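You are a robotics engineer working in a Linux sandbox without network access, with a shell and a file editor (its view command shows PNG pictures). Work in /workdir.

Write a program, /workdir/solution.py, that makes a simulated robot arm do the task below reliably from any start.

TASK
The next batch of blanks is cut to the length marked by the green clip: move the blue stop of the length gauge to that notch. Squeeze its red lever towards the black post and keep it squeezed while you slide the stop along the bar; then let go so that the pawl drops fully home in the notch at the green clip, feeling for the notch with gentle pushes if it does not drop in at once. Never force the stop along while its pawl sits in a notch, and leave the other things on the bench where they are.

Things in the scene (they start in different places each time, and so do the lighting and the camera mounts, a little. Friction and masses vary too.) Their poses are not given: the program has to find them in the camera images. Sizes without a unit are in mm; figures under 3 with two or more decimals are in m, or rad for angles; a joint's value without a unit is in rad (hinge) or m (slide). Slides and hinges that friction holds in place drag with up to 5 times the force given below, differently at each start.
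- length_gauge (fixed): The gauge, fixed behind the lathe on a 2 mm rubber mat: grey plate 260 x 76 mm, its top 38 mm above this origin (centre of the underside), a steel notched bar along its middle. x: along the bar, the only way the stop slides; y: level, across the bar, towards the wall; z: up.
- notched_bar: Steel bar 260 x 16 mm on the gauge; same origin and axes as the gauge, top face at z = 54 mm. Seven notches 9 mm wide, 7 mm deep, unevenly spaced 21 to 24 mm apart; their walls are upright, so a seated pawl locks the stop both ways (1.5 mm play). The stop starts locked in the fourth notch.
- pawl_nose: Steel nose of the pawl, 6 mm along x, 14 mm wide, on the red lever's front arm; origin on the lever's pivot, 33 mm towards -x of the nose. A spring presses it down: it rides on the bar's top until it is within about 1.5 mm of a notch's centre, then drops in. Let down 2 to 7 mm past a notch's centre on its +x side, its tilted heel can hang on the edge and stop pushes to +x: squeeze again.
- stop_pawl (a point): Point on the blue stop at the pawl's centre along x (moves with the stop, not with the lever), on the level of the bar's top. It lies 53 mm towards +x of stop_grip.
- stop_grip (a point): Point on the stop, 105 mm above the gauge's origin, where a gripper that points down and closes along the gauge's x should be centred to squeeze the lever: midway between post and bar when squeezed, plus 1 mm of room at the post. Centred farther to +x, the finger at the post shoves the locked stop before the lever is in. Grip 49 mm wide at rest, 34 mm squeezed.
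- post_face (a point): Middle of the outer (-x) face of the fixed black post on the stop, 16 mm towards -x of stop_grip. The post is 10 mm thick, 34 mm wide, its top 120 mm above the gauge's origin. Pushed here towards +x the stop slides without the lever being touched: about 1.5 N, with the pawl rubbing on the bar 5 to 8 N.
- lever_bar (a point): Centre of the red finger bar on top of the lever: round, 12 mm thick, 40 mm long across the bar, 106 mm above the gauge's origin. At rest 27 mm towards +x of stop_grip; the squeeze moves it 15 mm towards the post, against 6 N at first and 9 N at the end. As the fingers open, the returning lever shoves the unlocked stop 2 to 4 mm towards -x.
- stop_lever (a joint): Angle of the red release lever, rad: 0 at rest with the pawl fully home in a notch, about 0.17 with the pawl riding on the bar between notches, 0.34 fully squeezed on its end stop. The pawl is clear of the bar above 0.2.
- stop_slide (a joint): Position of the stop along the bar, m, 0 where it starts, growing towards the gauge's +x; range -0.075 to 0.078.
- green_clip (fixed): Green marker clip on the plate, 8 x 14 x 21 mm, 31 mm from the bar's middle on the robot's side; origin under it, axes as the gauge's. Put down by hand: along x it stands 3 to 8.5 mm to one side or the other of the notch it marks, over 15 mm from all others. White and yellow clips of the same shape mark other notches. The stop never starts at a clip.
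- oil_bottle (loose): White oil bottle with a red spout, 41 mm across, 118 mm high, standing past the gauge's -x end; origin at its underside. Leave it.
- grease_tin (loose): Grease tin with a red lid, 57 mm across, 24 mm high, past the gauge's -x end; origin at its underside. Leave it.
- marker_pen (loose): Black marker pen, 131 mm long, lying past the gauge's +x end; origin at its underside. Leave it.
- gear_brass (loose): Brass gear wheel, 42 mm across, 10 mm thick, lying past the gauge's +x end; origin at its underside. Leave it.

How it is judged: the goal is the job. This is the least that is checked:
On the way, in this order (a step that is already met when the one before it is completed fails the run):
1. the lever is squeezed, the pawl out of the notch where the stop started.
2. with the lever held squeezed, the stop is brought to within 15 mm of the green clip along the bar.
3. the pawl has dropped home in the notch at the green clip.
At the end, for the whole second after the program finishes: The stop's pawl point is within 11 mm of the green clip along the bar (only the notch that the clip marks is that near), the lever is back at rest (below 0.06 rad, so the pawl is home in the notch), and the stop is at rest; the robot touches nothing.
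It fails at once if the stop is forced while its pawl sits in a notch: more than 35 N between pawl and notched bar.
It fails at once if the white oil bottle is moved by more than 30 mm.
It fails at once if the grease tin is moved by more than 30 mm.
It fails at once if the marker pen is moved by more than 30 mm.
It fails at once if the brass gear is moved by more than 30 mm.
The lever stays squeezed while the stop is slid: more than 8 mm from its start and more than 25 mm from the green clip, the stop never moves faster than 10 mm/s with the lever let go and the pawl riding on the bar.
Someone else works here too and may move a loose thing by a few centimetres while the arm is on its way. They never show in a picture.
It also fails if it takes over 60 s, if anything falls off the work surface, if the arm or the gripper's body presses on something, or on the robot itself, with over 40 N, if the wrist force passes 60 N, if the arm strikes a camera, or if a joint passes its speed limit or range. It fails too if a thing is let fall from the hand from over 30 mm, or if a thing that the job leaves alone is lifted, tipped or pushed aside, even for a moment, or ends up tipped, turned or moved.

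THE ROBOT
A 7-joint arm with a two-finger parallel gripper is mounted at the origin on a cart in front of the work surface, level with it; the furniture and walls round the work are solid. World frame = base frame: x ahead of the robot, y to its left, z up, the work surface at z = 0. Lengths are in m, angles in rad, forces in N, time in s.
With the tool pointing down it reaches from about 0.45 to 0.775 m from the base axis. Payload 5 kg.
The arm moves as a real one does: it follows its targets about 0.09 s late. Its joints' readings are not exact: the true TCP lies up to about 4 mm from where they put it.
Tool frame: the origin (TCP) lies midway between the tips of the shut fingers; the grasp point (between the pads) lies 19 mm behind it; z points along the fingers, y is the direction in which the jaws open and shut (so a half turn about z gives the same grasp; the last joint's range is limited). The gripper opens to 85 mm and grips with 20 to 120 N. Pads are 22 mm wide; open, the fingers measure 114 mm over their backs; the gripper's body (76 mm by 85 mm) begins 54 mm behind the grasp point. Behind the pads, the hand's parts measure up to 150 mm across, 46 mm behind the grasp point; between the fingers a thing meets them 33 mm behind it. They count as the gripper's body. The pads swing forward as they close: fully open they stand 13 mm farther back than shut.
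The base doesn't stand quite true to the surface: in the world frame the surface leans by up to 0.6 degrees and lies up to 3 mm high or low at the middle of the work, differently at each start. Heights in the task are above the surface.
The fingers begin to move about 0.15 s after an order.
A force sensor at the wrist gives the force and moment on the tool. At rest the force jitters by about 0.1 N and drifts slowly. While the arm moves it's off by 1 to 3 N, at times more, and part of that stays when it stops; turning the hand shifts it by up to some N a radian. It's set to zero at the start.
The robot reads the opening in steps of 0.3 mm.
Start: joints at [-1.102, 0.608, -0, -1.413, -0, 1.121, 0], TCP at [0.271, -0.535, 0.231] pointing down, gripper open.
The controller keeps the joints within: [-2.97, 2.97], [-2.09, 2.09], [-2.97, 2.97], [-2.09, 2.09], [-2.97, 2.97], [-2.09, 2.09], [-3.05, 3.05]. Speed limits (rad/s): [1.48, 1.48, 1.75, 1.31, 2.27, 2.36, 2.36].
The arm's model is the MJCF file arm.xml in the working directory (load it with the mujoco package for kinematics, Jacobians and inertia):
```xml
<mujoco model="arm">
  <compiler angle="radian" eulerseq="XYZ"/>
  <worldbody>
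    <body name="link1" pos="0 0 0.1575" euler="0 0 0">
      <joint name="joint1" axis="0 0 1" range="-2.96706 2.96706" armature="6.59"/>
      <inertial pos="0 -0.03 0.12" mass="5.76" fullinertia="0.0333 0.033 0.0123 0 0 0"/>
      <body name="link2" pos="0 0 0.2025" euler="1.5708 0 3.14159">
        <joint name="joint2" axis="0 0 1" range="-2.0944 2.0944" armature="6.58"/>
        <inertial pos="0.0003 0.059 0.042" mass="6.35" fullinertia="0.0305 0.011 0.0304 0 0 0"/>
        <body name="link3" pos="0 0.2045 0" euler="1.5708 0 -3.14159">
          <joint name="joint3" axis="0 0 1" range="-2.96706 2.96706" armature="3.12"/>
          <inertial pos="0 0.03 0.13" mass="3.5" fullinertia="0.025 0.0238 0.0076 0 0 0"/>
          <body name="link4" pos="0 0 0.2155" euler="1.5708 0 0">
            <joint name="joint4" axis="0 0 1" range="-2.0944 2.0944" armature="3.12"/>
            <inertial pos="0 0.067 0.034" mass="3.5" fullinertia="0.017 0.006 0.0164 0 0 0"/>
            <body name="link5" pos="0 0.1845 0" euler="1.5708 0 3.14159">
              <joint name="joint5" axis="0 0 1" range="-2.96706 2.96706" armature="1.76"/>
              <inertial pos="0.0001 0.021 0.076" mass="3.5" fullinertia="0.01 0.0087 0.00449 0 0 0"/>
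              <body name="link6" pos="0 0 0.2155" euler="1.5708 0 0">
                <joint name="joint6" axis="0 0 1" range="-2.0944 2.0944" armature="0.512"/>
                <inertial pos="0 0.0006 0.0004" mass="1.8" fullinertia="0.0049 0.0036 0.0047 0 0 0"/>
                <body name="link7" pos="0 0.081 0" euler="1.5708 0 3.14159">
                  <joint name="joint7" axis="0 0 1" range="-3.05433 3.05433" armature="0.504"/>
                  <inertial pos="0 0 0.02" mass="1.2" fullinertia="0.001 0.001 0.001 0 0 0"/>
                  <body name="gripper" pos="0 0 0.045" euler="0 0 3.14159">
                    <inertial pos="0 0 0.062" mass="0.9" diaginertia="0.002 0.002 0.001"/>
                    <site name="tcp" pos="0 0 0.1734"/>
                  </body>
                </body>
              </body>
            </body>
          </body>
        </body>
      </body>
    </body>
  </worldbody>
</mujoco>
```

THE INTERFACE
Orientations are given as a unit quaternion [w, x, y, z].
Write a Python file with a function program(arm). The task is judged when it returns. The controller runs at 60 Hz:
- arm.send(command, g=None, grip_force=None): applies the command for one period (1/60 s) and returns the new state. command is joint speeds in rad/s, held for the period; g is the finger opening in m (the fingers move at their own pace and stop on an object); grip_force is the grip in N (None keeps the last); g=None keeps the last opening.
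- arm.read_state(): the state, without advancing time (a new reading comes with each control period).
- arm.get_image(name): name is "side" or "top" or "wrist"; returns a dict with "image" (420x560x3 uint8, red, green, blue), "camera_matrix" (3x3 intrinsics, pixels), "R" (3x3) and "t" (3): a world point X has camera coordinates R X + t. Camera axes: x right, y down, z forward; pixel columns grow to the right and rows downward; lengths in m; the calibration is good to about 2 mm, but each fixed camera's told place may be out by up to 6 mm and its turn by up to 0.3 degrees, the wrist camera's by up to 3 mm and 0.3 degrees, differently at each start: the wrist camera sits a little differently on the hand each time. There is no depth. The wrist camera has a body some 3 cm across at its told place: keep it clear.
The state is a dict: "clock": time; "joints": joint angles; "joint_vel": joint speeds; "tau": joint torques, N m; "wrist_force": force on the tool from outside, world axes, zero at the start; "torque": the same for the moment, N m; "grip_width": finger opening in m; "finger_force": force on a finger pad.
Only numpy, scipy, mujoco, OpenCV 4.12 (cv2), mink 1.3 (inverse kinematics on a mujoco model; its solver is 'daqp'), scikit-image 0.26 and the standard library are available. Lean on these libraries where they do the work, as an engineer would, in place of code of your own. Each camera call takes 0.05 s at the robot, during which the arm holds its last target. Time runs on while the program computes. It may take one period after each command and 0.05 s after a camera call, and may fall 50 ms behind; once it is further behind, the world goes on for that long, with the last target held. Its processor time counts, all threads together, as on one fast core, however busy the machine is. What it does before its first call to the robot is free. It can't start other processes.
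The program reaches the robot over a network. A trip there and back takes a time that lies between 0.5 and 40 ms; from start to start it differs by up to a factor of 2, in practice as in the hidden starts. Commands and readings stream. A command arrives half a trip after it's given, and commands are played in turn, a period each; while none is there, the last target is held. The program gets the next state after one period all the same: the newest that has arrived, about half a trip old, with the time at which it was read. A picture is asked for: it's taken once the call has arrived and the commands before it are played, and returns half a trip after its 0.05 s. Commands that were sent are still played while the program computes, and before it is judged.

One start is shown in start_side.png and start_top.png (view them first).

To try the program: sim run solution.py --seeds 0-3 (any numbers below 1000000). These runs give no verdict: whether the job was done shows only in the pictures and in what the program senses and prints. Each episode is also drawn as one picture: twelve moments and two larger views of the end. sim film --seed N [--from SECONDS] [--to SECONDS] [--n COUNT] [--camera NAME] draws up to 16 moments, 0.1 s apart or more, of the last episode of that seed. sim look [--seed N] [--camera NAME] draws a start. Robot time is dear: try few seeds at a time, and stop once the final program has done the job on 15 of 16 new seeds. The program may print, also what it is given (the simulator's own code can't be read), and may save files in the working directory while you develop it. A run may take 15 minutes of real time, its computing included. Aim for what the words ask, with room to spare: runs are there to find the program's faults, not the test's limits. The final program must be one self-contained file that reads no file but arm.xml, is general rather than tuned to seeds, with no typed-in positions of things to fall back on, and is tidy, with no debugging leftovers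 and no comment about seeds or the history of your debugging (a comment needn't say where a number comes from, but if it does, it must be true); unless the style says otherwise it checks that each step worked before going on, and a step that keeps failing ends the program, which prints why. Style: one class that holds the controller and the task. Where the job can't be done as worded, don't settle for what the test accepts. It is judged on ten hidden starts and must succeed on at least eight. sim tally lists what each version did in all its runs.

View /workdir/start_side.png

View /workdir/start_top.png

```bash
cd /workdir; ls -la; sim --help; sim run --help; sim look --help; sim film --help; nproc
```

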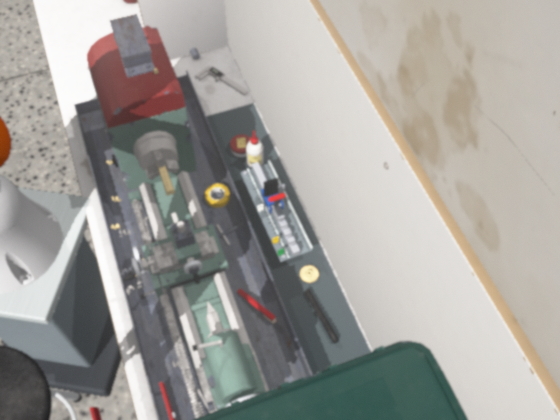

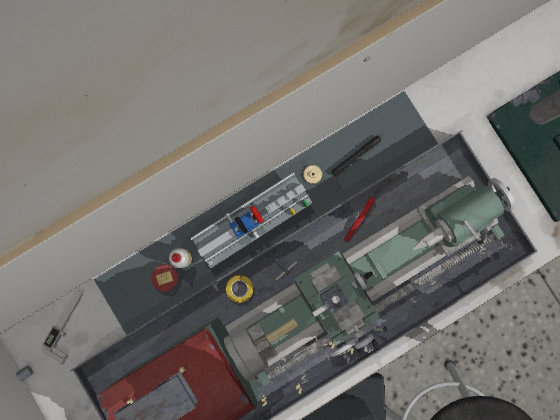

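```text
total 664
drwxr-xr-x  3 agent agent   4096 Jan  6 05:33 .
drwxr-xr-x 23 root  root    4096 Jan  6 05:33 ..
-rw-r--r--  1 agent agent   2247 Jan  1  1970 arm.xml
drwxr-xr-x  2 agent agent   4096 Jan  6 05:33 pics
-rw-r--r--  1 agent agent 295204 Jan  1  1970 start_side.png
-rw-r--r--  1 agent agent 363619 Jan  1  1970 start_top.png
usage: sim [-h] {run,look,film,tally} ...

positional arguments:
  {run,look,film,tally}

options:
  -h, --help            show this help message and exit
usage: sim run [-h] [--seeds SEEDS] [--film] program

positional arguments:
  program

options:
  -h, --help     show this help message and exit
  --seeds SEEDS
  --film
usage: sim look [-h] [--seed SEED] [--camera CAMERA]

options:
  -h, --help       show this help message and exit
  --seed SEED
  --camera CAMERA
usage: sim film [-h] [--seed SEED] [--from START] [--to STOP] [--n N]
                [--camera CAMERA]

options:
  -h, --help       show this help message and exit
  --seed SEED
  --from START
  --to STOP
  --n N
  --camera CAMERA
4
```

```bash
cd /workdir; for s in 1 2; do sim look --seed $s; done; sim look --seed 1 --camera wrist; ls pics
cat > probe.py <<'E'
import numpy as np, cv2, pickle, time
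def program(arm):
    s=arm.read_state(); print(s)
    d={}
    for n in ("side","top","wrist"):
        im=arm.get_image(n); d[n]=im
        print(n,np.round(im['camera_matrix'],1).tolist(),np.round(im['R'],3).tolist(),np.round(-im['R'].T@im['t'],4))
    d['s']=s
    pickle.dump(d,open('data/p_%d.pkl'%int(time.time()*1000),'wb'))
E
mkdir -p data; sim run probe.py --seeds 0-5; ls data pics
```

```text
picture: /workdir/pics/look_1.png
picture: /workdir/pics/look_2.png
picture: /workdir/pics/look_3.png
look_1.png
look_2.png
look_3.png
seed 0: ran (1.45 s)
  peaks (forces smoothed over 0.04 s; joint_speed as a share of its limit): {'wrist_N': 0.02, 'joint_speed': 0.0}
  printed:
    {'clock': 0.0, 'joints': array([-1.10202030e+00,  6.07788867e-01,  3.89436555e-05, -1.41319196e+00,
           -1.11046955e-07,  1.12054576e+00,  3.83051109e-05]), 'joint_vel': array([-0.00296424, -0.00112334, -0.00260335,  0.00037871,  0.00130379,
            0.00501335,  0.00033341]), 'tau': array([-1.40433554e-01, -5.79124365e+01, -5.35733364e-01,  2.39643974e+01,
           -6.58353979e-01, -2.50744842e-02,  1.17181184e-02]), 'wrist_force': array([0., 0., 0.]), 'torque': array([-0.00217493, -0.00140682, -0.00327143]), 'finger_force': 0.0, 'grip_width': 0.08544900000000001}
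    side [[605.6, 0.0, 283.0], [0.0, 605.6, 217.1], [0.0, 0.0, 1.0]] [[0.995, 0.104, -0.013], [0.081, -0.846, -0.527], [-0.066, 0.523, -0.85]] [ 0.6963 -0.5793  1.2054]
    top [[652.5, 0.0, 281.5], [0.0, 652.5, 207.3], [0.0, 0.0, 1.0]] [[0.003, -1.0, -0.004], [-0.997, -0.002, -0.078], [0.078, 0.004, -0.997]] [0.5291 0.1254 1.4052]
    wrist [[332.4, 0.0, 280.3], [0.0, 332.4, 209.6], [0.0, 0.0, 1.0]] [[-0.892, -0.452, -0.0], [-0.434, 0.856, 0.28], [-0.126, 0.25, -0.96]] [ 0.3019 -0.5981  0.375 ]
seed 1: ran (1.45 s)
  peaks (forces smoothed over 0.04 s; joint_speed as a share of its limit): {'wrist_N': 0.04, 'joint_speed': 0.0}
  printed:
    {'clock': 0.0, 'joints': array([-1.10199572e+00,  6.07811340e-01,  4.52588937e-06, -1.41321623e+00,
            6.97872289e-06,  1.12061079e+00, -1.01966164e-05]), 'joint_vel': array([-0.00246626, -0.00013121,  0.00312293,  0.00196004,  0.00187026,
            0.00204999,  0.00132866]), 'tau': array([ 4.44199595e-01, -5.79577512e+01, -2.52469701e-01,  2.39538463e+01,
           -6.21612606e-01, -1.61993090e-02,  1.15490795e-02]), 'wrist_force': array([0., 0., 0.]), 'torque': array([ 0.00322828, -0.00738617,  0.00218527]), 'finger_force': 0.0, 'grip_width': 0.08544900000000001}
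    side [[605.6, 0.0, 283.0], [0.0, 605.6, 217.1], [0.0, 0.0, 1.0]] [[0.99, 0.139, -0.015], [0.113, -0.857, -0.503], [-0.083, 0.496, -0.864]] [ 0.7239 -0.567   1.2292]
    top [[652.5, 0.0, 281.5], [0.0, 652.5, 207.3], [0.0, 0.0, 1.0]] [[-0.019, -1.0, 0.006], [-0.999, 0.019, -0.046], [0.046, -0.007, -0.999]] [0.5402 0.1233 1.3986]
    wrist [[332.4, 0.0, 280.3], [0.0, 332.4, 209.6], [0.0, 0.0, 1.0]] [[-0.892, -0.452, -0.0], [-0.434, 0.856, 0.28], [-0.126, 0.25, -0.96]] [ 0.3019 -0.5981  0.375 ]
seed 2: ran (1.45 s)
  peaks (forces smoothed over 0.04 s; joint_speed as a share of its limit): {'wrist_N': 0.03, 'joint_speed': 0.0}
  printed:
    {'clock': 0.0, 'joints': array([-1.10196262e+00,  6.07812233e-01,  2.04106234e-05, -1.41319430e+00,
           -1.97731944e-05,  1.12063040e+00,  6.12797793e-06]), 'joint_vel': array([ 0.00194403,  0.0009021 ,  0.00176751, -0.00189783,  0.00170861,
            0.00209325,  0.00038782]), 'tau': array([-2.76829080e-01, -5.78982486e+01, -6.13500064e-01,  2.39700271e+01,
           -6.60842043e-01, -2.54519019e-02, -1.96416916e-03]), 'wrist_force': array([0., 0., 0.]), 'torque': array([ 0.00081303,  0.00424164, -0.00231016]), 'finger_force': 0.0, 'grip_width': 0.08544900000000001}
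    side [[605.6, 0.0, 283.0], [0.0, 605.6, 217.1], [0.0, 0.0, 1.0]] [[0.994, 0.109, -0.004], [0.089, -0.837, -0.54], [-0.062, 0.536, -0.842]] [ 0.7166 -0.5812  1.2196]
    top [[652.5, 0.0, 281.5], [0.0, 652.5, 207.3], [0.0, 0.0, 1.0]] [[-0.029, -0.999, -0.012], [-0.997, 0.03, -0.077], [0.077, 0.01, -0.997]] [0.5124 0.1051 1.426 ]
    wrist [[332.4, 0.0, 280.3], [0.0, 332.4, 209.6], [0.0, 0.0, 1.0]] [[-0.892, -0.452, -0.0], [-0.434, 0.856, 0.28], [-0.126, 0.25, -0.96]] [ 0.3019 -0.5981  0.375 ]
seed 3: ran (1.45 s)
  peaks (forces smoothed over 0.04 s; joint_speed as a share of its limit): {'wrist_N': 0.02, 'joint_speed': 0.0}
  printed:
    {'clock': 0.0, 'joints': array([-1.10198647e+00,  6.07807822e-01, -4.07117258e-06, -1.41319705e+00,
            3.99344458e-05,  1.12059767e+00,  1.38939823e-05]), 'joint_vel': array([ 3.04026927e-04,  1.52093945e-03, -5.60794956e-04, -1.11785489e-03,
           -5.59135112e-05, -4.44263338e-04,  8.80388106e-05]), 'tau': array([-5.77420400e-01, -5.81495077e+01, -7.62512612e-01,  2.38522267e+01,
           -6.72311556e-01,  2.38527273e-03,  1.42721848e-02]), 'wrist_force': array([0., 0., 0.]), 'torque': array([-0.00214856, -0.00298689, -0.00456748]), 'finger_force': 0.0, 'grip_width': 0.08544900000000001}
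    side [[605.6, 0.0, 283.0], [0.0, 605.6, 217.1], [0.0, 0.0, 1.0]] [[0.992, 0.12, 0.025], [0.115, -0.844, -0.524], [-0.042, 0.523, -0.851]] [ 0.6836 -0.5786  1.2179]
    top [[652.5, 0.0, 281.5], [0.0, 652.5, 207.3], [0.0, 0.0, 1.0]] [[-0.012, -1.0, -0.006], [-0.997, 0.013, -0.071], [0.072, 0.005, -0.997]] [0.516  0.1105 1.4184]
    wrist [[332.4, 0.0, 280.3], [0.0, 332.4, 209.6], [0.0, 0.0, 1.0]] [[-0.892, -0.452, -0.0], [-0.434, 0.856, 0.28], [-0.126, 0.25, -0.96]] [ 0.3019 -0.5981  0.375 ]
seed 4: ran (1.45 s)
  peaks (forces smoothed over 0.04 s; joint_speed as a share of its limit): {'wrist_N': 0.03, 'joint_speed': 0.0}
  printed:
    {'clock': 0.0, 'joints': array([-1.10199009e+00,  6.07812451e-01,  1.35816306e-05, -1.41317738e+00,
            1.20715470e-05,  1.12059600e+00, -3.94059699e-05]), 'joint_vel': array([-0.00070349, -0.00147733, -0.00130668,  0.00058179,  0.00095935,
           -0.00017315,  0.00017709]), 'tau': array([ 3.54958469e-01, -5.80579451e+01, -3.14672527e-01,  2.39098032e+01,
           -6.38773882e-01,  3.55663407e-03, -5.17691655e-03]), 'wrist_force': array([0., 0., 0.]), 'torque': array([ 0.00848371, -0.00609335,  0.00911053]), 'finger_force': 0.0, 'grip_width': 0.08544900000000001}
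    side [[605.6, 0.0, 283.0], [0.0, 605.6, 217.1], [0.0, 0.0, 1.0]] [[0.992, 0.13, 0.005], [0.114, -0.853, -0.51], [-0.062, 0.506, -0.86]] [ 0.71   -0.5642  1.234 ]
    top [[652.5, 0.0, 281.5], [0.0, 652.5, 207.3], [0.0, 0.0, 1.0]] [[-0.033, -0.999, 0.008], [-0.997, 0.032, -0.075], [0.075, -0.01, -0.997]] [0.539  0.1232 1.3981]
    wrist [[332.4, 0.0, 280.3], [0.0, 332.4, 209.6], [0.0, 0.0, 1.0]] [[-0.892, -0.452, -0.0], [-0.434, 0.856, 0.28], [-0.126, 0.25, -0.96]] [ 0.3019 -0.5981  0.375 ]
seed 5: ran (1.45 s)
  peaks (forces smoothed over 0.04 s; joint_speed as a share of its limit): {'wrist_N': 0.02, 'joint_speed': 0.0}
  printed:
    {'clock': 0.0, 'joints': array([-1.10198444e+00,  6.07786413e-01,  7.11058668e-06, -1.41323452e+00,
            1.68080431e-05,  1.12056520e+00, -4.70441231e-05]), 'joint_vel': array([-1.51289909e-03, -2.59529563e-03,  6.98326046e-04,  2.86513488e-05,
            1.09383164e-03, -3.38297510e-03, -1.69152754e-03]), 'tau': array([-2.09652989e-01, -5.78316469e+01, -5.70534173e-01,  2.39843301e+01,
           -6.67535535e-01, -3.44983815e-02,  1.69497309e-02]), 'wrist_force': array([0., 0., 0.]), 'torque': array([-0.00071697,  0.0019191 ,  0.00307634]), 'finger_force': 0.0, 'grip_width': 0.08544900000000001}
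    side [[605.6, 0.0, 283.0], [0.0, 605.6, 217.1], [0.0, 0.0, 1.0]] [[0.99, 0.14, -0.009], [0.113, -0.831, -0.545], [-0.084, 0.538, -0.838]] [ 0.7249 -0.5882  1.2088]
    top [[652.5, 0.0, 281.5], [0.0, 652.5, 207.3], [0.0, 0.0, 1.0]] [[-0.02, -1.0, -0.006], [-0.996, 0.02, -0.086], [0.086, 0.005, -0.996]] [0.5055 0.1087 1.4237]
    wrist [[332.4, 0.0, 280.3], [0.0, 332.4, 209.6], [0.0, 0.0, 1.0]] [[-0.892, -0.452, -0.0], [-0.434, 0.856, 0.28], [-0.126, 0.25, -0.96]] [ 0.3019 -0.5981  0.375 ]
6 run
data:
p_1799213638479.pkl
p_1799213638505.pkl
p_1799213639280.pkl
p_1799213639595.pkl
p_1799213643952.pkl
p_1799213644011.pkl

pics:
look_1.png
look_2.png
look_3.png
```

```bash
cd /workdir; cat > v.py <<'E'
import pickle,glob,cv2,numpy as np
T=[];S=[]
for f in sorted(glob.glob('data/p_*.pkl')):
    d=pickle.load(open(f,'rb'))
    T.append(cv2.resize(d['top']['image'][110:330,130:410],None,fx=2.3,fy=2.3,interpolation=cv2.INTER_CUBIC))
    S.append(d['side']['image'])
cv2.imwrite('t.png',np.vstack([np.hstack(T[:3]),np.hstack(T[3:])])[...,::-1])
cv2.imwrite('s.png',np.vstack([np.hstack(S[:3]),np.hstack(S[3:])])[...,::-1])
E
python v.py
```

View /workdir/t.png

View /workdir/s.png

View /workdir/pics/look_1.png

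View /workdir/pics/look_3.png

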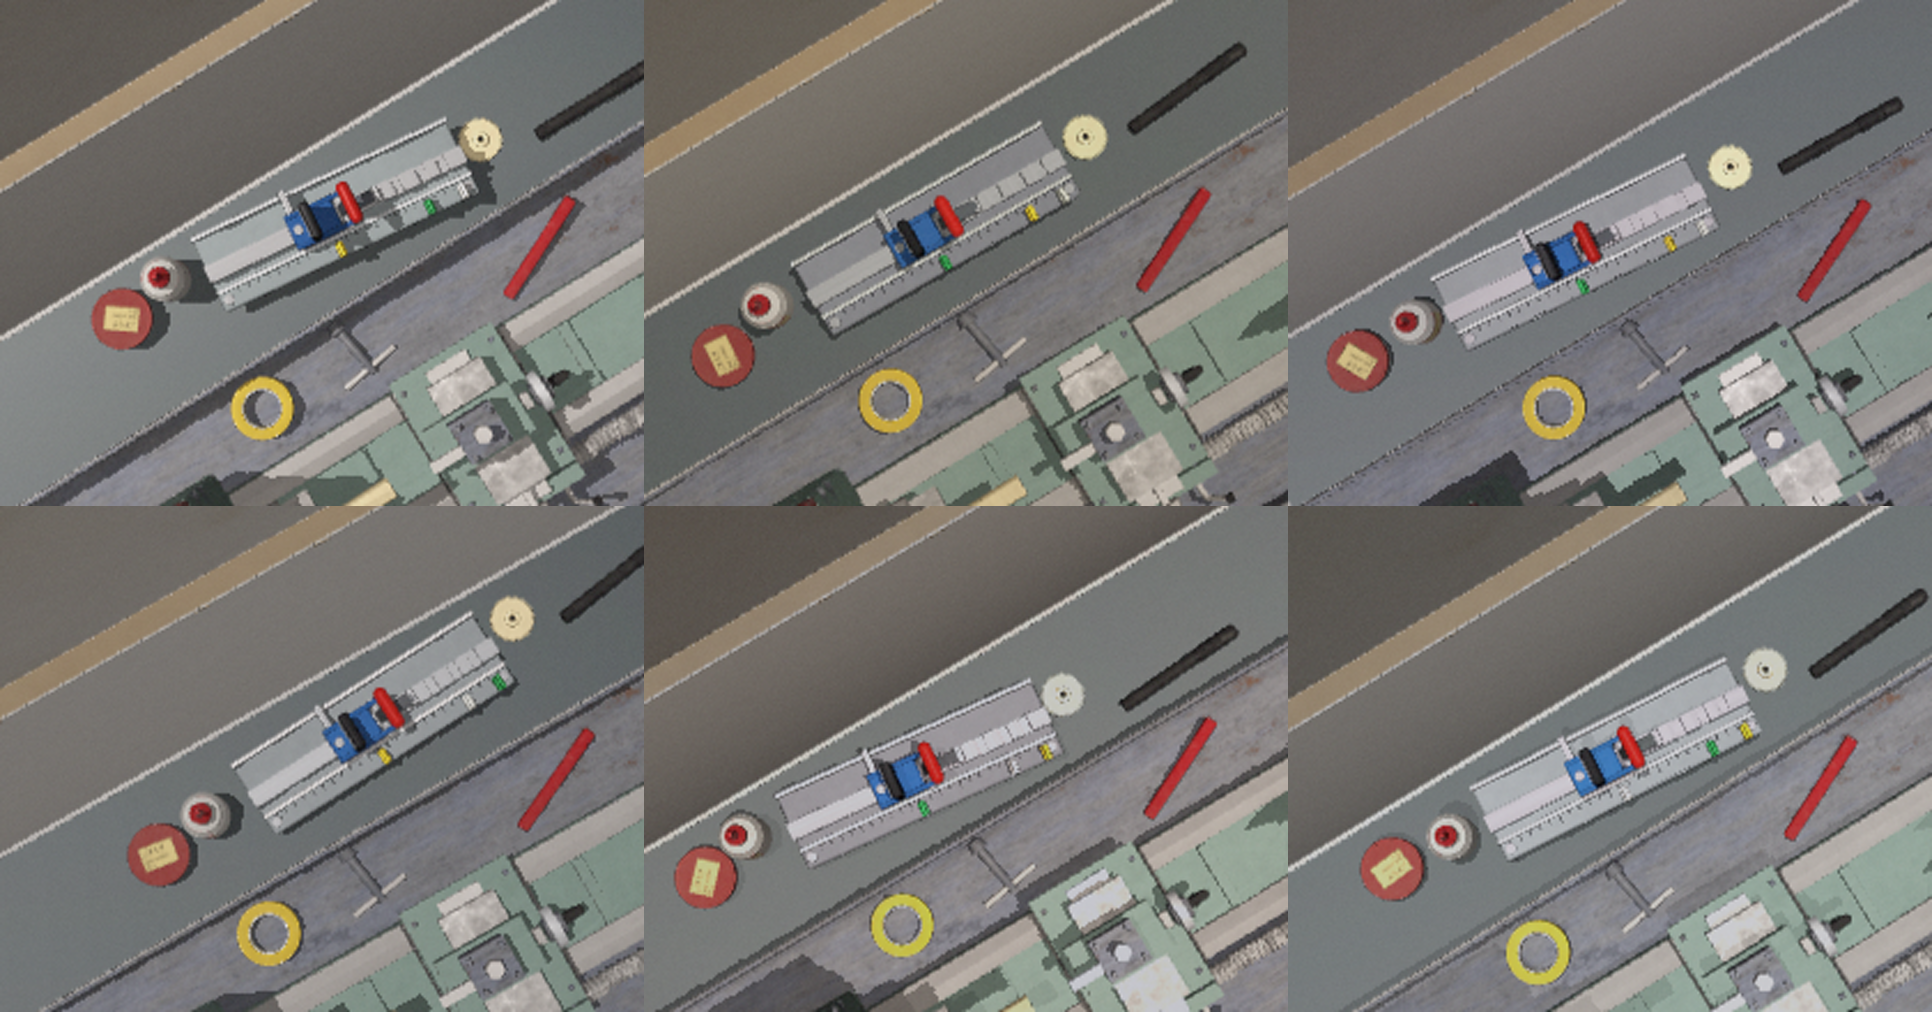

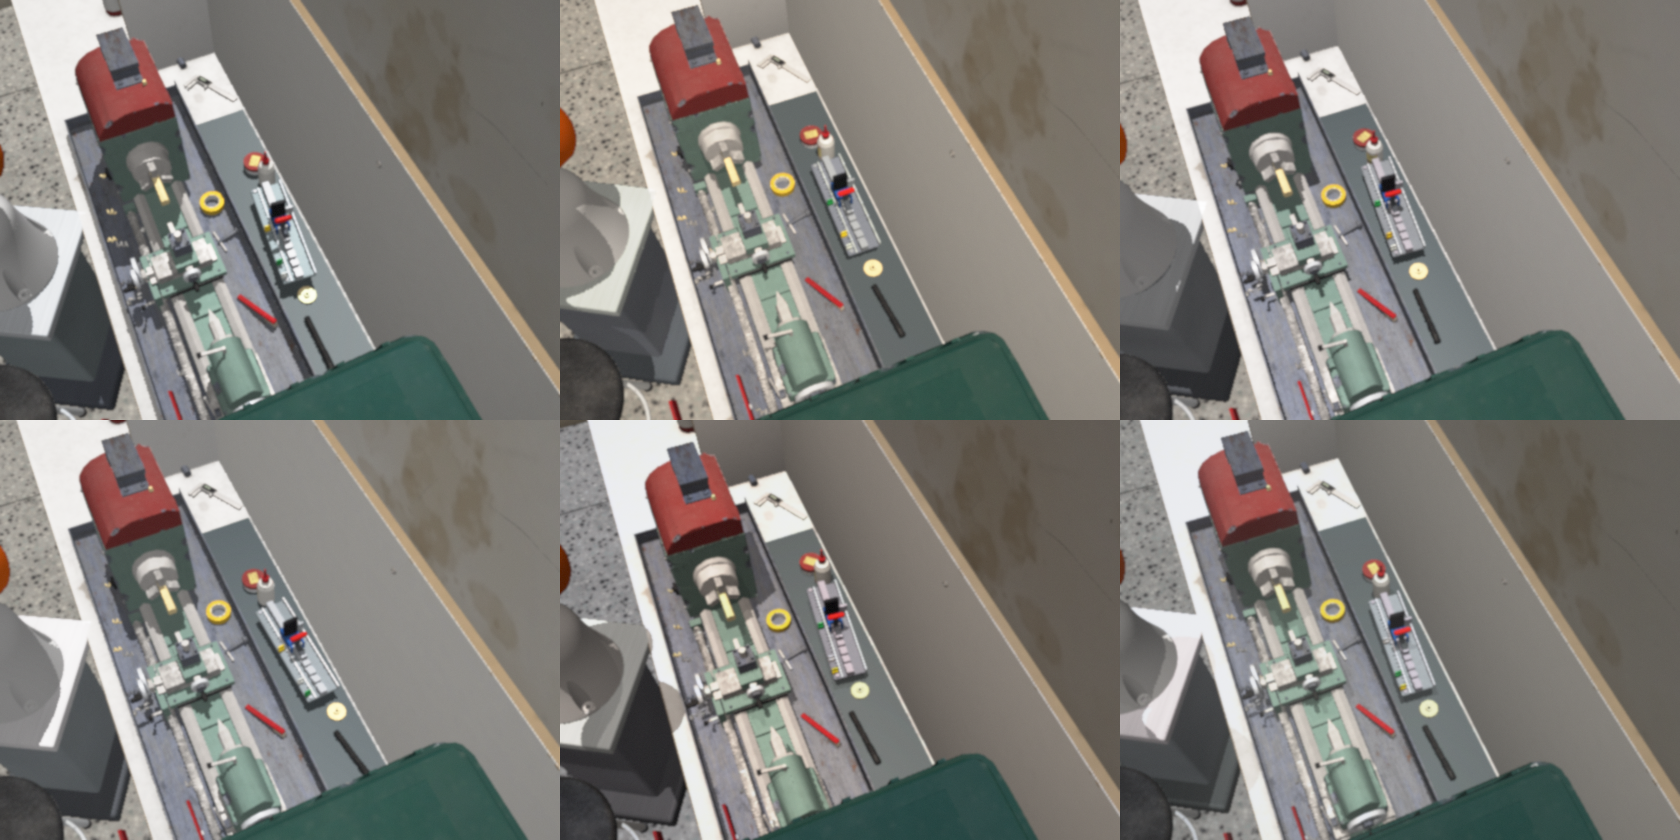

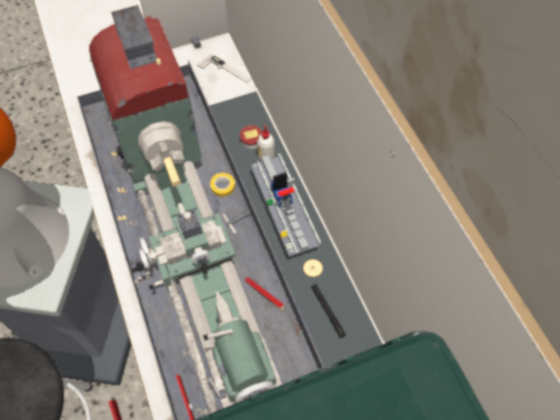

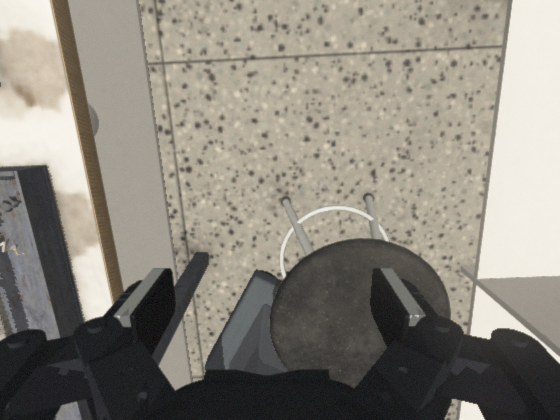

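```bash
cd /workdir; cat > v.py <<'E'
import pickle,glob,cv2,numpy as np
f=sorted(glob.glob('data/p_*.pkl'))[1]
d=pickle.load(open(f,'rb'))
ims=[]
for n in('top','side'):
    im=cv2.resize(d[n]['image'],None,fx=2,fy=2,interpolation=cv2.INTER_CUBIC)
    ims.append(im)
    print(-d[n]['R'].T@d[n]['t'])
cv2.imwrite('t.png',ims[0][...,::-1]);cv2.imwrite('s.png',ims[1][...,::-1])
import mujoco
m=mujoco.MjModel.from_xml_path('arm.xml');D=mujoco.MjData(m);D.qpos[:]=d['s']['joints'];mujoco.mj_forward(m,D)
R=D.site_xmat[0].reshape(3,3);p=D.site_xpos[0];print(R,p)
w=d['wrist'];print(R.T@(-w['R'].T@w['t']-p),w['R']@R)
E
python v.py
```

View /workdir/t.png

View /workdir/s.png

```text
[0.54020009 0.12328915 1.39856253]
[ 0.72387661 -0.56695481  1.22921099]
[[ 4.51828480e-01 -8.92104828e-01 -1.22597479e-05]
 [-8.92104827e-01 -4.51828480e-01  4.79976810e-05]
 [-4.83582663e-05 -1.07497390e-05 -9.99999999e-01]] [ 0.27108167 -0.53524153  0.23130665]
[ 0.07003856  0.00088745 -0.14372319] [[ 4.63300263e-05  9.99999996e-01  7.79877009e-05]
 [-9.60037866e-01  6.63050080e-05 -2.79870132e-01]
 [-2.79870136e-01 -6.19047554e-05  9.60037866e-01]]
```

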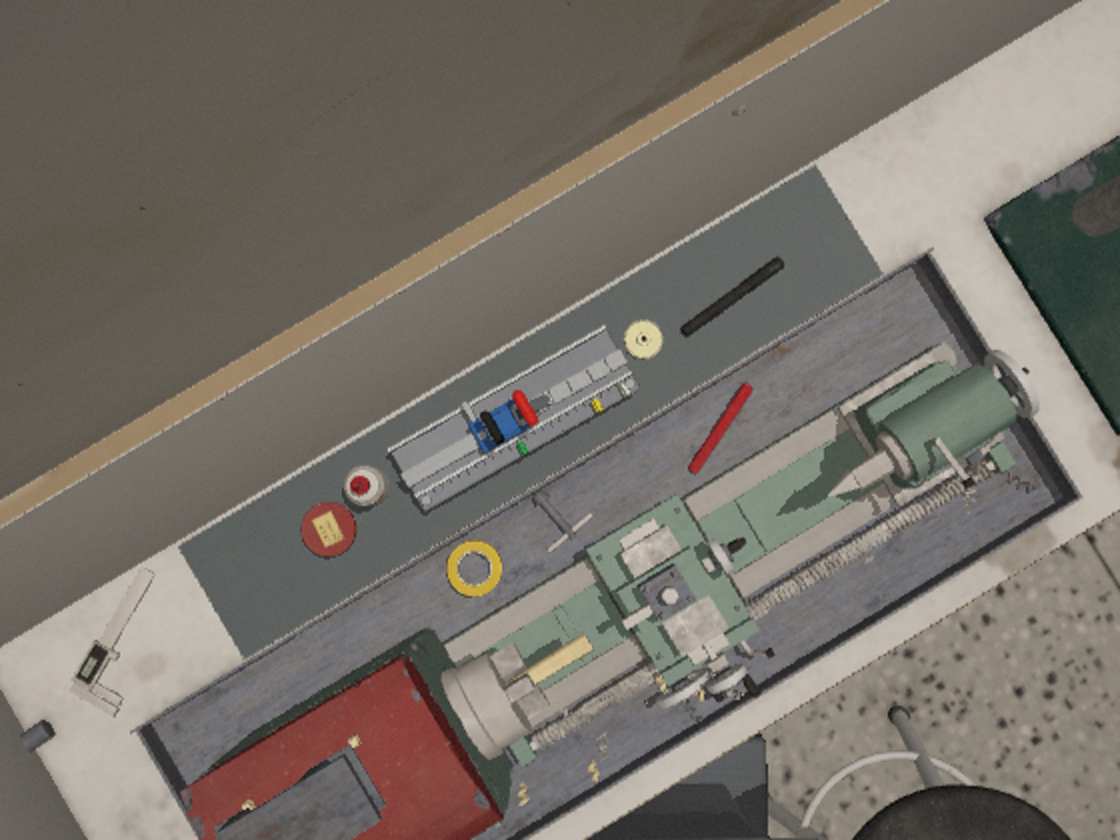

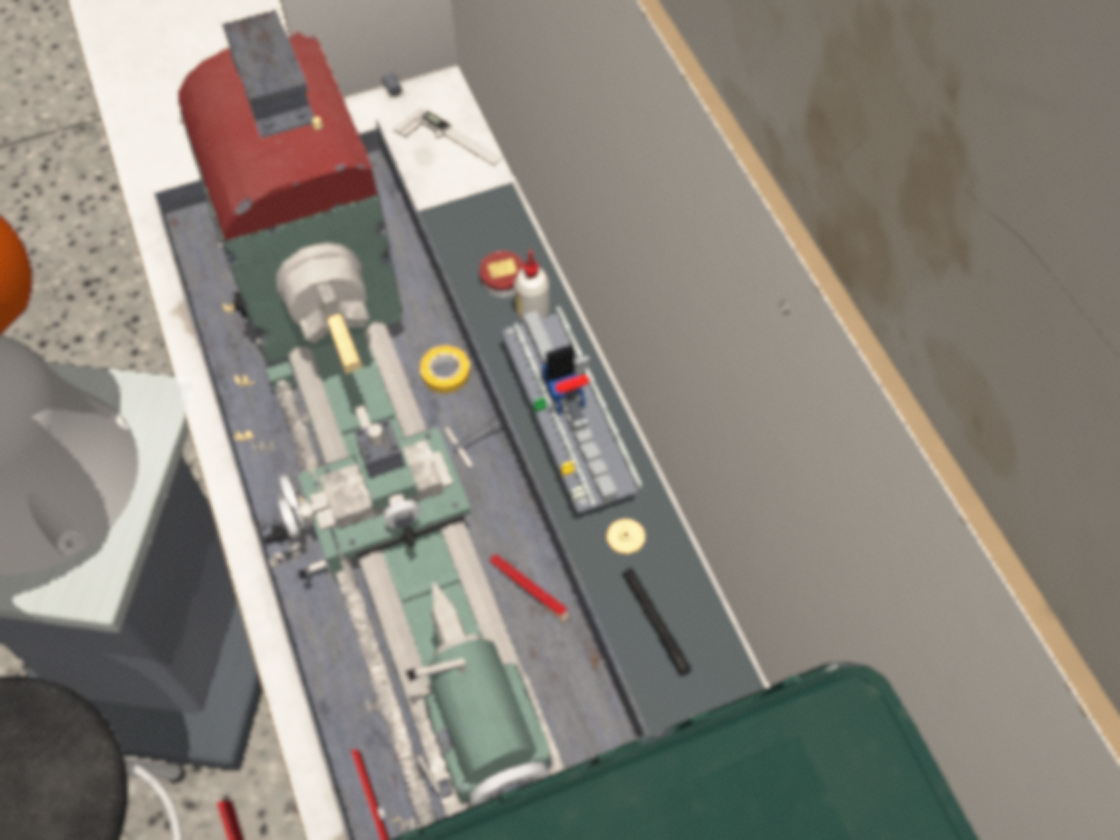

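```bash
cd /workdir; cat > v.py <<'E'
import pickle,glob,cv2,numpy as np
np.set_printoptions(precision=3,suppress=True)
fs=sorted(glob.glob('data/p_*.pkl'))
d=pickle.load(open(fs[1],'rb'))
def ray(c,u):
    u=(np.array(u)+.5)/2-.5
    return -c['R'].T@c['t'], c['R'].T@np.linalg.solve(c['camera_matrix'],[*u,1])
def tri(a,b):
    (o1,d1),(o2,d2)=ray(d['top'],a),ray(d['side'],b)
    s=np.linalg.lstsq(np.c_[d1,-d2],o2-o1,rcond=None)[0]
    return (o1+s[0]*d1+o2+s[1]*d2)/2, np.linalg.norm(o1+s[0]*d1-o2-s[1]*d2)
def pl(n,u,z):
    o,r=ray(d[n],u);return o+r*(z-o[2])/r[2]
for n,a,b in [('lever',(525,408),(572,383)),('green',(522,448),(540,404)),('toolpost',(669,596),(372,430)),('tail lever',(968,483),(412,674)),('head knob',(354,741),(317,122)),('headcorner',(405,657),(374,190)),('wallmark',(738,111),(785,307)),('wheel',(1010,385),(510,780)),('knob',(722,556),(402,512)),('gear',(643,339),(626,536))]:
    print(n,*tri(a,b))
for u in [(180,543),(817,165),(987,218),(1120,435),(930,252),(1080,497)]: print(pl('top',u,0))
a=pl('top',(180,543),0);b=pl('top',(817,165),0);t=(b-a)/np.linalg.norm(b-a);n=np.array([-t[1],t[0],0]);print(t,n,n@a,n@tri((525,408),(572,383))[0],n@tri((738,111),(785,307))[0])
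for z in(.3,.4,.5,.6,.7,.8): print(z,pl('side',(850,662),z),pl('side',(400,835),z))
E
python v.py
```

```text
lever [0.61  0.153 0.091] 0.003797537902690909
green [0.571 0.158 0.029] 0.0035705565456789984
toolpost [0.426 0.019 0.172] 0.0010439334980990658
tail lever [ 0.528 -0.246  0.229] 0.0038289581116601286
head knob [0.327 0.293 0.315] 0.003867611020172296
headcorner [0.387 0.257 0.261] 0.003548292128079608
wallmark [ 0.798 -0.01   0.487] 0.005525918099442794
wheel [ 0.619 -0.309  0.166] 0.004778124563366924
knob [ 0.459 -0.039  0.11 ] 0.003709895075785593
gear [ 0.688  0.025 -0.018] 0.003640511670246661
[0.475 0.525 0.   ]
[ 0.87  -0.167  0.   ]
[ 0.809 -0.349  0.   ]
[ 0.571 -0.484  0.   ]
[ 0.773 -0.286  0.   ]
[ 0.506 -0.439  0.   ]
[ 0.496 -0.868  0.   ] [0.868 0.496 0.   ] 0.6729614302217785 0.6052015995471142 0.6874748959313384
0.3 [ 0.888 -0.212  0.3  ] [ 0.56  -0.392  0.3  ]
0.4 [ 0.87 -0.25  0.4 ] [ 0.577 -0.411  0.4  ]
0.5 [ 0.853 -0.288  0.5  ] [ 0.595 -0.43   0.5  ]
0.6 [ 0.835 -0.326  0.6  ] [ 0.613 -0.448  0.6  ]
0.7 [ 0.817 -0.365  0.7  ] [ 0.63  -0.467  0.7  ]
0.8 [ 0.8   -0.403  0.8  ] [ 0.648 -0.486  0.8  ]
```

```bash
cd /workdir; cat > base.py <<'E'
import cv2
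import mujoco
import numpy as np
from scipy.optimize import least_squares
from scipy.spatial.transform import Rotation

DT = 1 / 60
JOINT_LIMIT = np.array([2.97, 2.09, 2.97, 2.09, 2.97, 2.09, 3.05]) - 0.06
SPEED_LIMIT = np.array([1.48, 1.48, 1.75, 1.31, 2.27, 2.36, 2.36])
UP = np.array([0.0, 0.0, 1.0])
LEAN = np.radians(10)

class Base:
    def __init__(self, arm):
        self.arm = arm
        self.model = mujoco.MjModel.from_xml_path("arm.xml")
        self.data = mujoco.MjData(self.model)
        self.state = arm.read_state()
        self.q = np.array(self.state["joints"])
        self.log=[]
    def fk(self, q):
        self.data.qpos[:] = q
        mujoco.mj_kinematics(self.model, self.data)
        return self.data.site_xpos[0].copy(), self.data.site_xmat[0].reshape(3, 3).copy()
    def ik(self, p, R, q, rounds=2):
        q=q.copy(); jac=np.zeros((6,7))
        for _ in range(rounds):
            p0,R0=self.fk(q)
            mujoco.mj_comPos(self.model,self.data)
            mujoco.mj_jacSite(self.model,self.data,jac[:3],jac[3:],0)
            e=np.r_[p-p0,Rotation.from_matrix(R@R0.T).as_rotvec()]
            w=np.clip((JOINT_LIMIT-abs(q))/0.3,1e-3,1)
            q+=w*(jac.T@np.linalg.solve((jac*w)@jac.T+1e-8*np.eye(6),e))*min(1,.2/(np.linalg.norm(e)+1e-9))
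        return q
    def step(self,q,g=None,f=None):
        v=np.clip((q-self.q)/DT,-.8*SPEED_LIMIT,.8*SPEED_LIMIT)
        self.q=self.q+v*DT
        self.state=self.arm.send(v,g,f)
        s=self.state
        self.log.append(np.r_[s['clock'],self.fk(self.q)[0],self.fk(s['joints'])[0],s['wrist_force'],s['grip_width'],s['finger_force'],np.nan if g is None else g])
    def wait(self,t,g=None):
        for _ in range(round(t/DT)): self.step(self.q,g)
    def movej(self,q):
        q0=self.q.copy();T=max(.5,np.max(abs(q-q0)/(.6*SPEED_LIMIT))*1.875);n=int(T/DT)
        for s in np.arange(1,n+1)/n: self.step(q0+(q-q0)*s**3*(10-15*s+6*s*s))
    def movel(self,p,R,v=.1,g=None):
        p0,R0=self.fk(self.q);rv=Rotation.from_matrix(R@R0.T).as_rotvec()
        T=max(.3,np.linalg.norm(p-p0)/v*1.5,np.linalg.norm(rv)/.5*1.5);n=int(T/DT)
        for s in np.arange(1,n+1)/n:
            s=s**3*(10-15*s+6*s*s)
            self.step(self.ik(p0+(p-p0)*s,Rotation.from_rotvec(rv*s).as_matrix()@R0,self.q),g)

def hand(ex,lean=LEAN):
    ey=np.cross(UP,ex); z=-UP*np.cos(lean)+ey*np.sin(lean); x=-ey*np.cos(lean)-UP*np.sin(lean)
    return np.c_[x,np.cross(z,x),z]
def onplane(c,uv,z):
    o=-c['R'].T@c['t'];r=c['R'].T@np.linalg.solve(c['camera_matrix'],[*uv,1]);return o+r*(z-o[2])/r[2]
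def blobs(im,col,amin):
    h,s,v=cv2.split(cv2.cvtColor(im,cv2.COLOR_RGB2HSV))
    m={'blue':(h>98)&(h<125)&(s>130)&(v>40),'red':((h<8)|(h>172))&(s>140)&(v>60),'green':(h>55)&(h<85)&(s>110)&(v>50)}[col]
    n,l,st,c=cv2.connectedComponentsWithStats(m.astype(np.uint8))
    return [(st[i,4],c[i]) for i in range(1,n) if st[i,4]>=amin]
def coarse(c):
    b=max(blobs(c['image'],'blue',10),key=lambda x:x[0]);B=onplane(c,b[1],.07)
    L=min((onplane(c,u,.106) for a,u in blobs(c['image'],'red',20)),key=lambda p:np.linalg.norm(p-B))
    g=cv2.cvtColor(c['image'],cv2.COLOR_RGB2GRAY).astype(np.float32)
    g=cv2.GaussianBlur(g,(0,0),1)
    gx,gy=cv2.Scharr(g,-1,1,0),cv2.Scharr(g,-1,0,1)
    yy,xx=np.indices(g.shape);d=np.array([xx-b[1][0],yy-b[1][1]])
    e=L-B;e[2]=0;e/=np.linalg.norm(e)
    for _ in range(3):
        u=(c['R']@e)[:2];u/=np.linalg.norm(u)
        m=(abs(u[0]*d[0]+u[1]*d[1])<55)&(abs(u[0]*d[1]-u[1]*d[0])<20)
        a=np.angle(((gx+1j*gy)[m]**2).sum())/2+np.pi/2
        n=onplane(c,b[1]+[np.cos(a),np.sin(a)],.07)-B;n/=np.linalg.norm(n);e=n*np.sign(n@e)
    return B,L,e
E
cat > v.py <<'E'
from base import *
import pickle,glob
np.set_printoptions(precision=3,suppress=True)
for f in sorted(glob.glob('data/p_*.pkl')):
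    d=pickle.load(open(f,'rb'))
    class A: 
        def read_state(s): return d['s']
    b=Base(A());B,L,e=coarse(d['top']);print(B,L,np.degrees(np.arctan2(e[1],e[0])),L@[.868,.496,0])
    q0=np.array([.25,.6,0,-1.2,0,1.3,2.6])
    q=b.ik(L*[1,1,0]+UP*.2-.03*np.cross(UP,e),hand(e),q0,40);print(q)
    for dx in(-.1,.05): print('  ',b.ik(L*[1,1,0]+UP*.09+dx*e,hand(e),q,40))
E
python v.py
```

```text
[0.626 0.138 0.07 ] [0.635 0.117 0.106] -67.74248883111794 0.6093253761124473
[ 0.202  0.579 -0.07  -1.566  0.108  0.831  2.834]
   [ 0.397  0.771 -0.092 -1.566  0.123  0.635  2.997]
   [ 0.109  0.817 -0.037 -1.47   0.123  0.691  2.75 ]
[0.596 0.172 0.07 ] [0.607 0.152 0.106] -60.13330396957988 0.6025838340416267
[ 0.225  0.542 -0.027 -1.626  0.094  0.81   2.764]
   [ 0.422  0.726 -0.039 -1.654  0.086  0.591  2.948]
   [ 0.147  0.79  -0.01  -1.524  0.115  0.668  2.676]
[0.586 0.183 0.07 ] [0.596 0.162 0.106] -65.49241186619324 0.5976751520593762
[ 0.285  0.522 -0.058 -1.661  0.087  0.79   2.894]
   [ 0.503  0.732 -0.103 -1.645  0.122  0.595  3.05 ]
   [ 0.172  0.763 -0.009 -1.579  0.086  0.633  2.815]
[0.639 0.114 0.07 ] [0.651 0.097 0.106] -57.86374281020918 0.6132931736100933
[ 0.103  0.616 -0.019 -1.501  0.118  0.872  2.601]
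   [ 0.282  0.759 -0.017 -1.586  0.104  0.631  2.773]
   [ 0.048  0.866 -0.01  -1.371  0.137  0.757  2.53 ]
[0.583 0.191 0.07 ] [0.592 0.171 0.106] -67.60206635498055 0.5988170608158464
[ 0.33   0.519 -0.089 -1.666  0.095  0.787  2.945]
   [ 0.57   0.744 -0.173 -1.631  0.187  0.607  3.059]
   [ 0.183  0.756  0.    -1.593  0.061  0.623  2.887]
[0.612 0.135 0.07 ] [0.622 0.116 0.106] -64.06764387554477 0.5972267487341768
[ 0.179  0.555 -0.047 -1.605  0.107  0.818  2.764]
   [ 0.371  0.738 -0.056 -1.63   0.102  0.603  2.943]
   [ 0.098  0.801 -0.027 -1.503  0.131  0.679  2.675]
```

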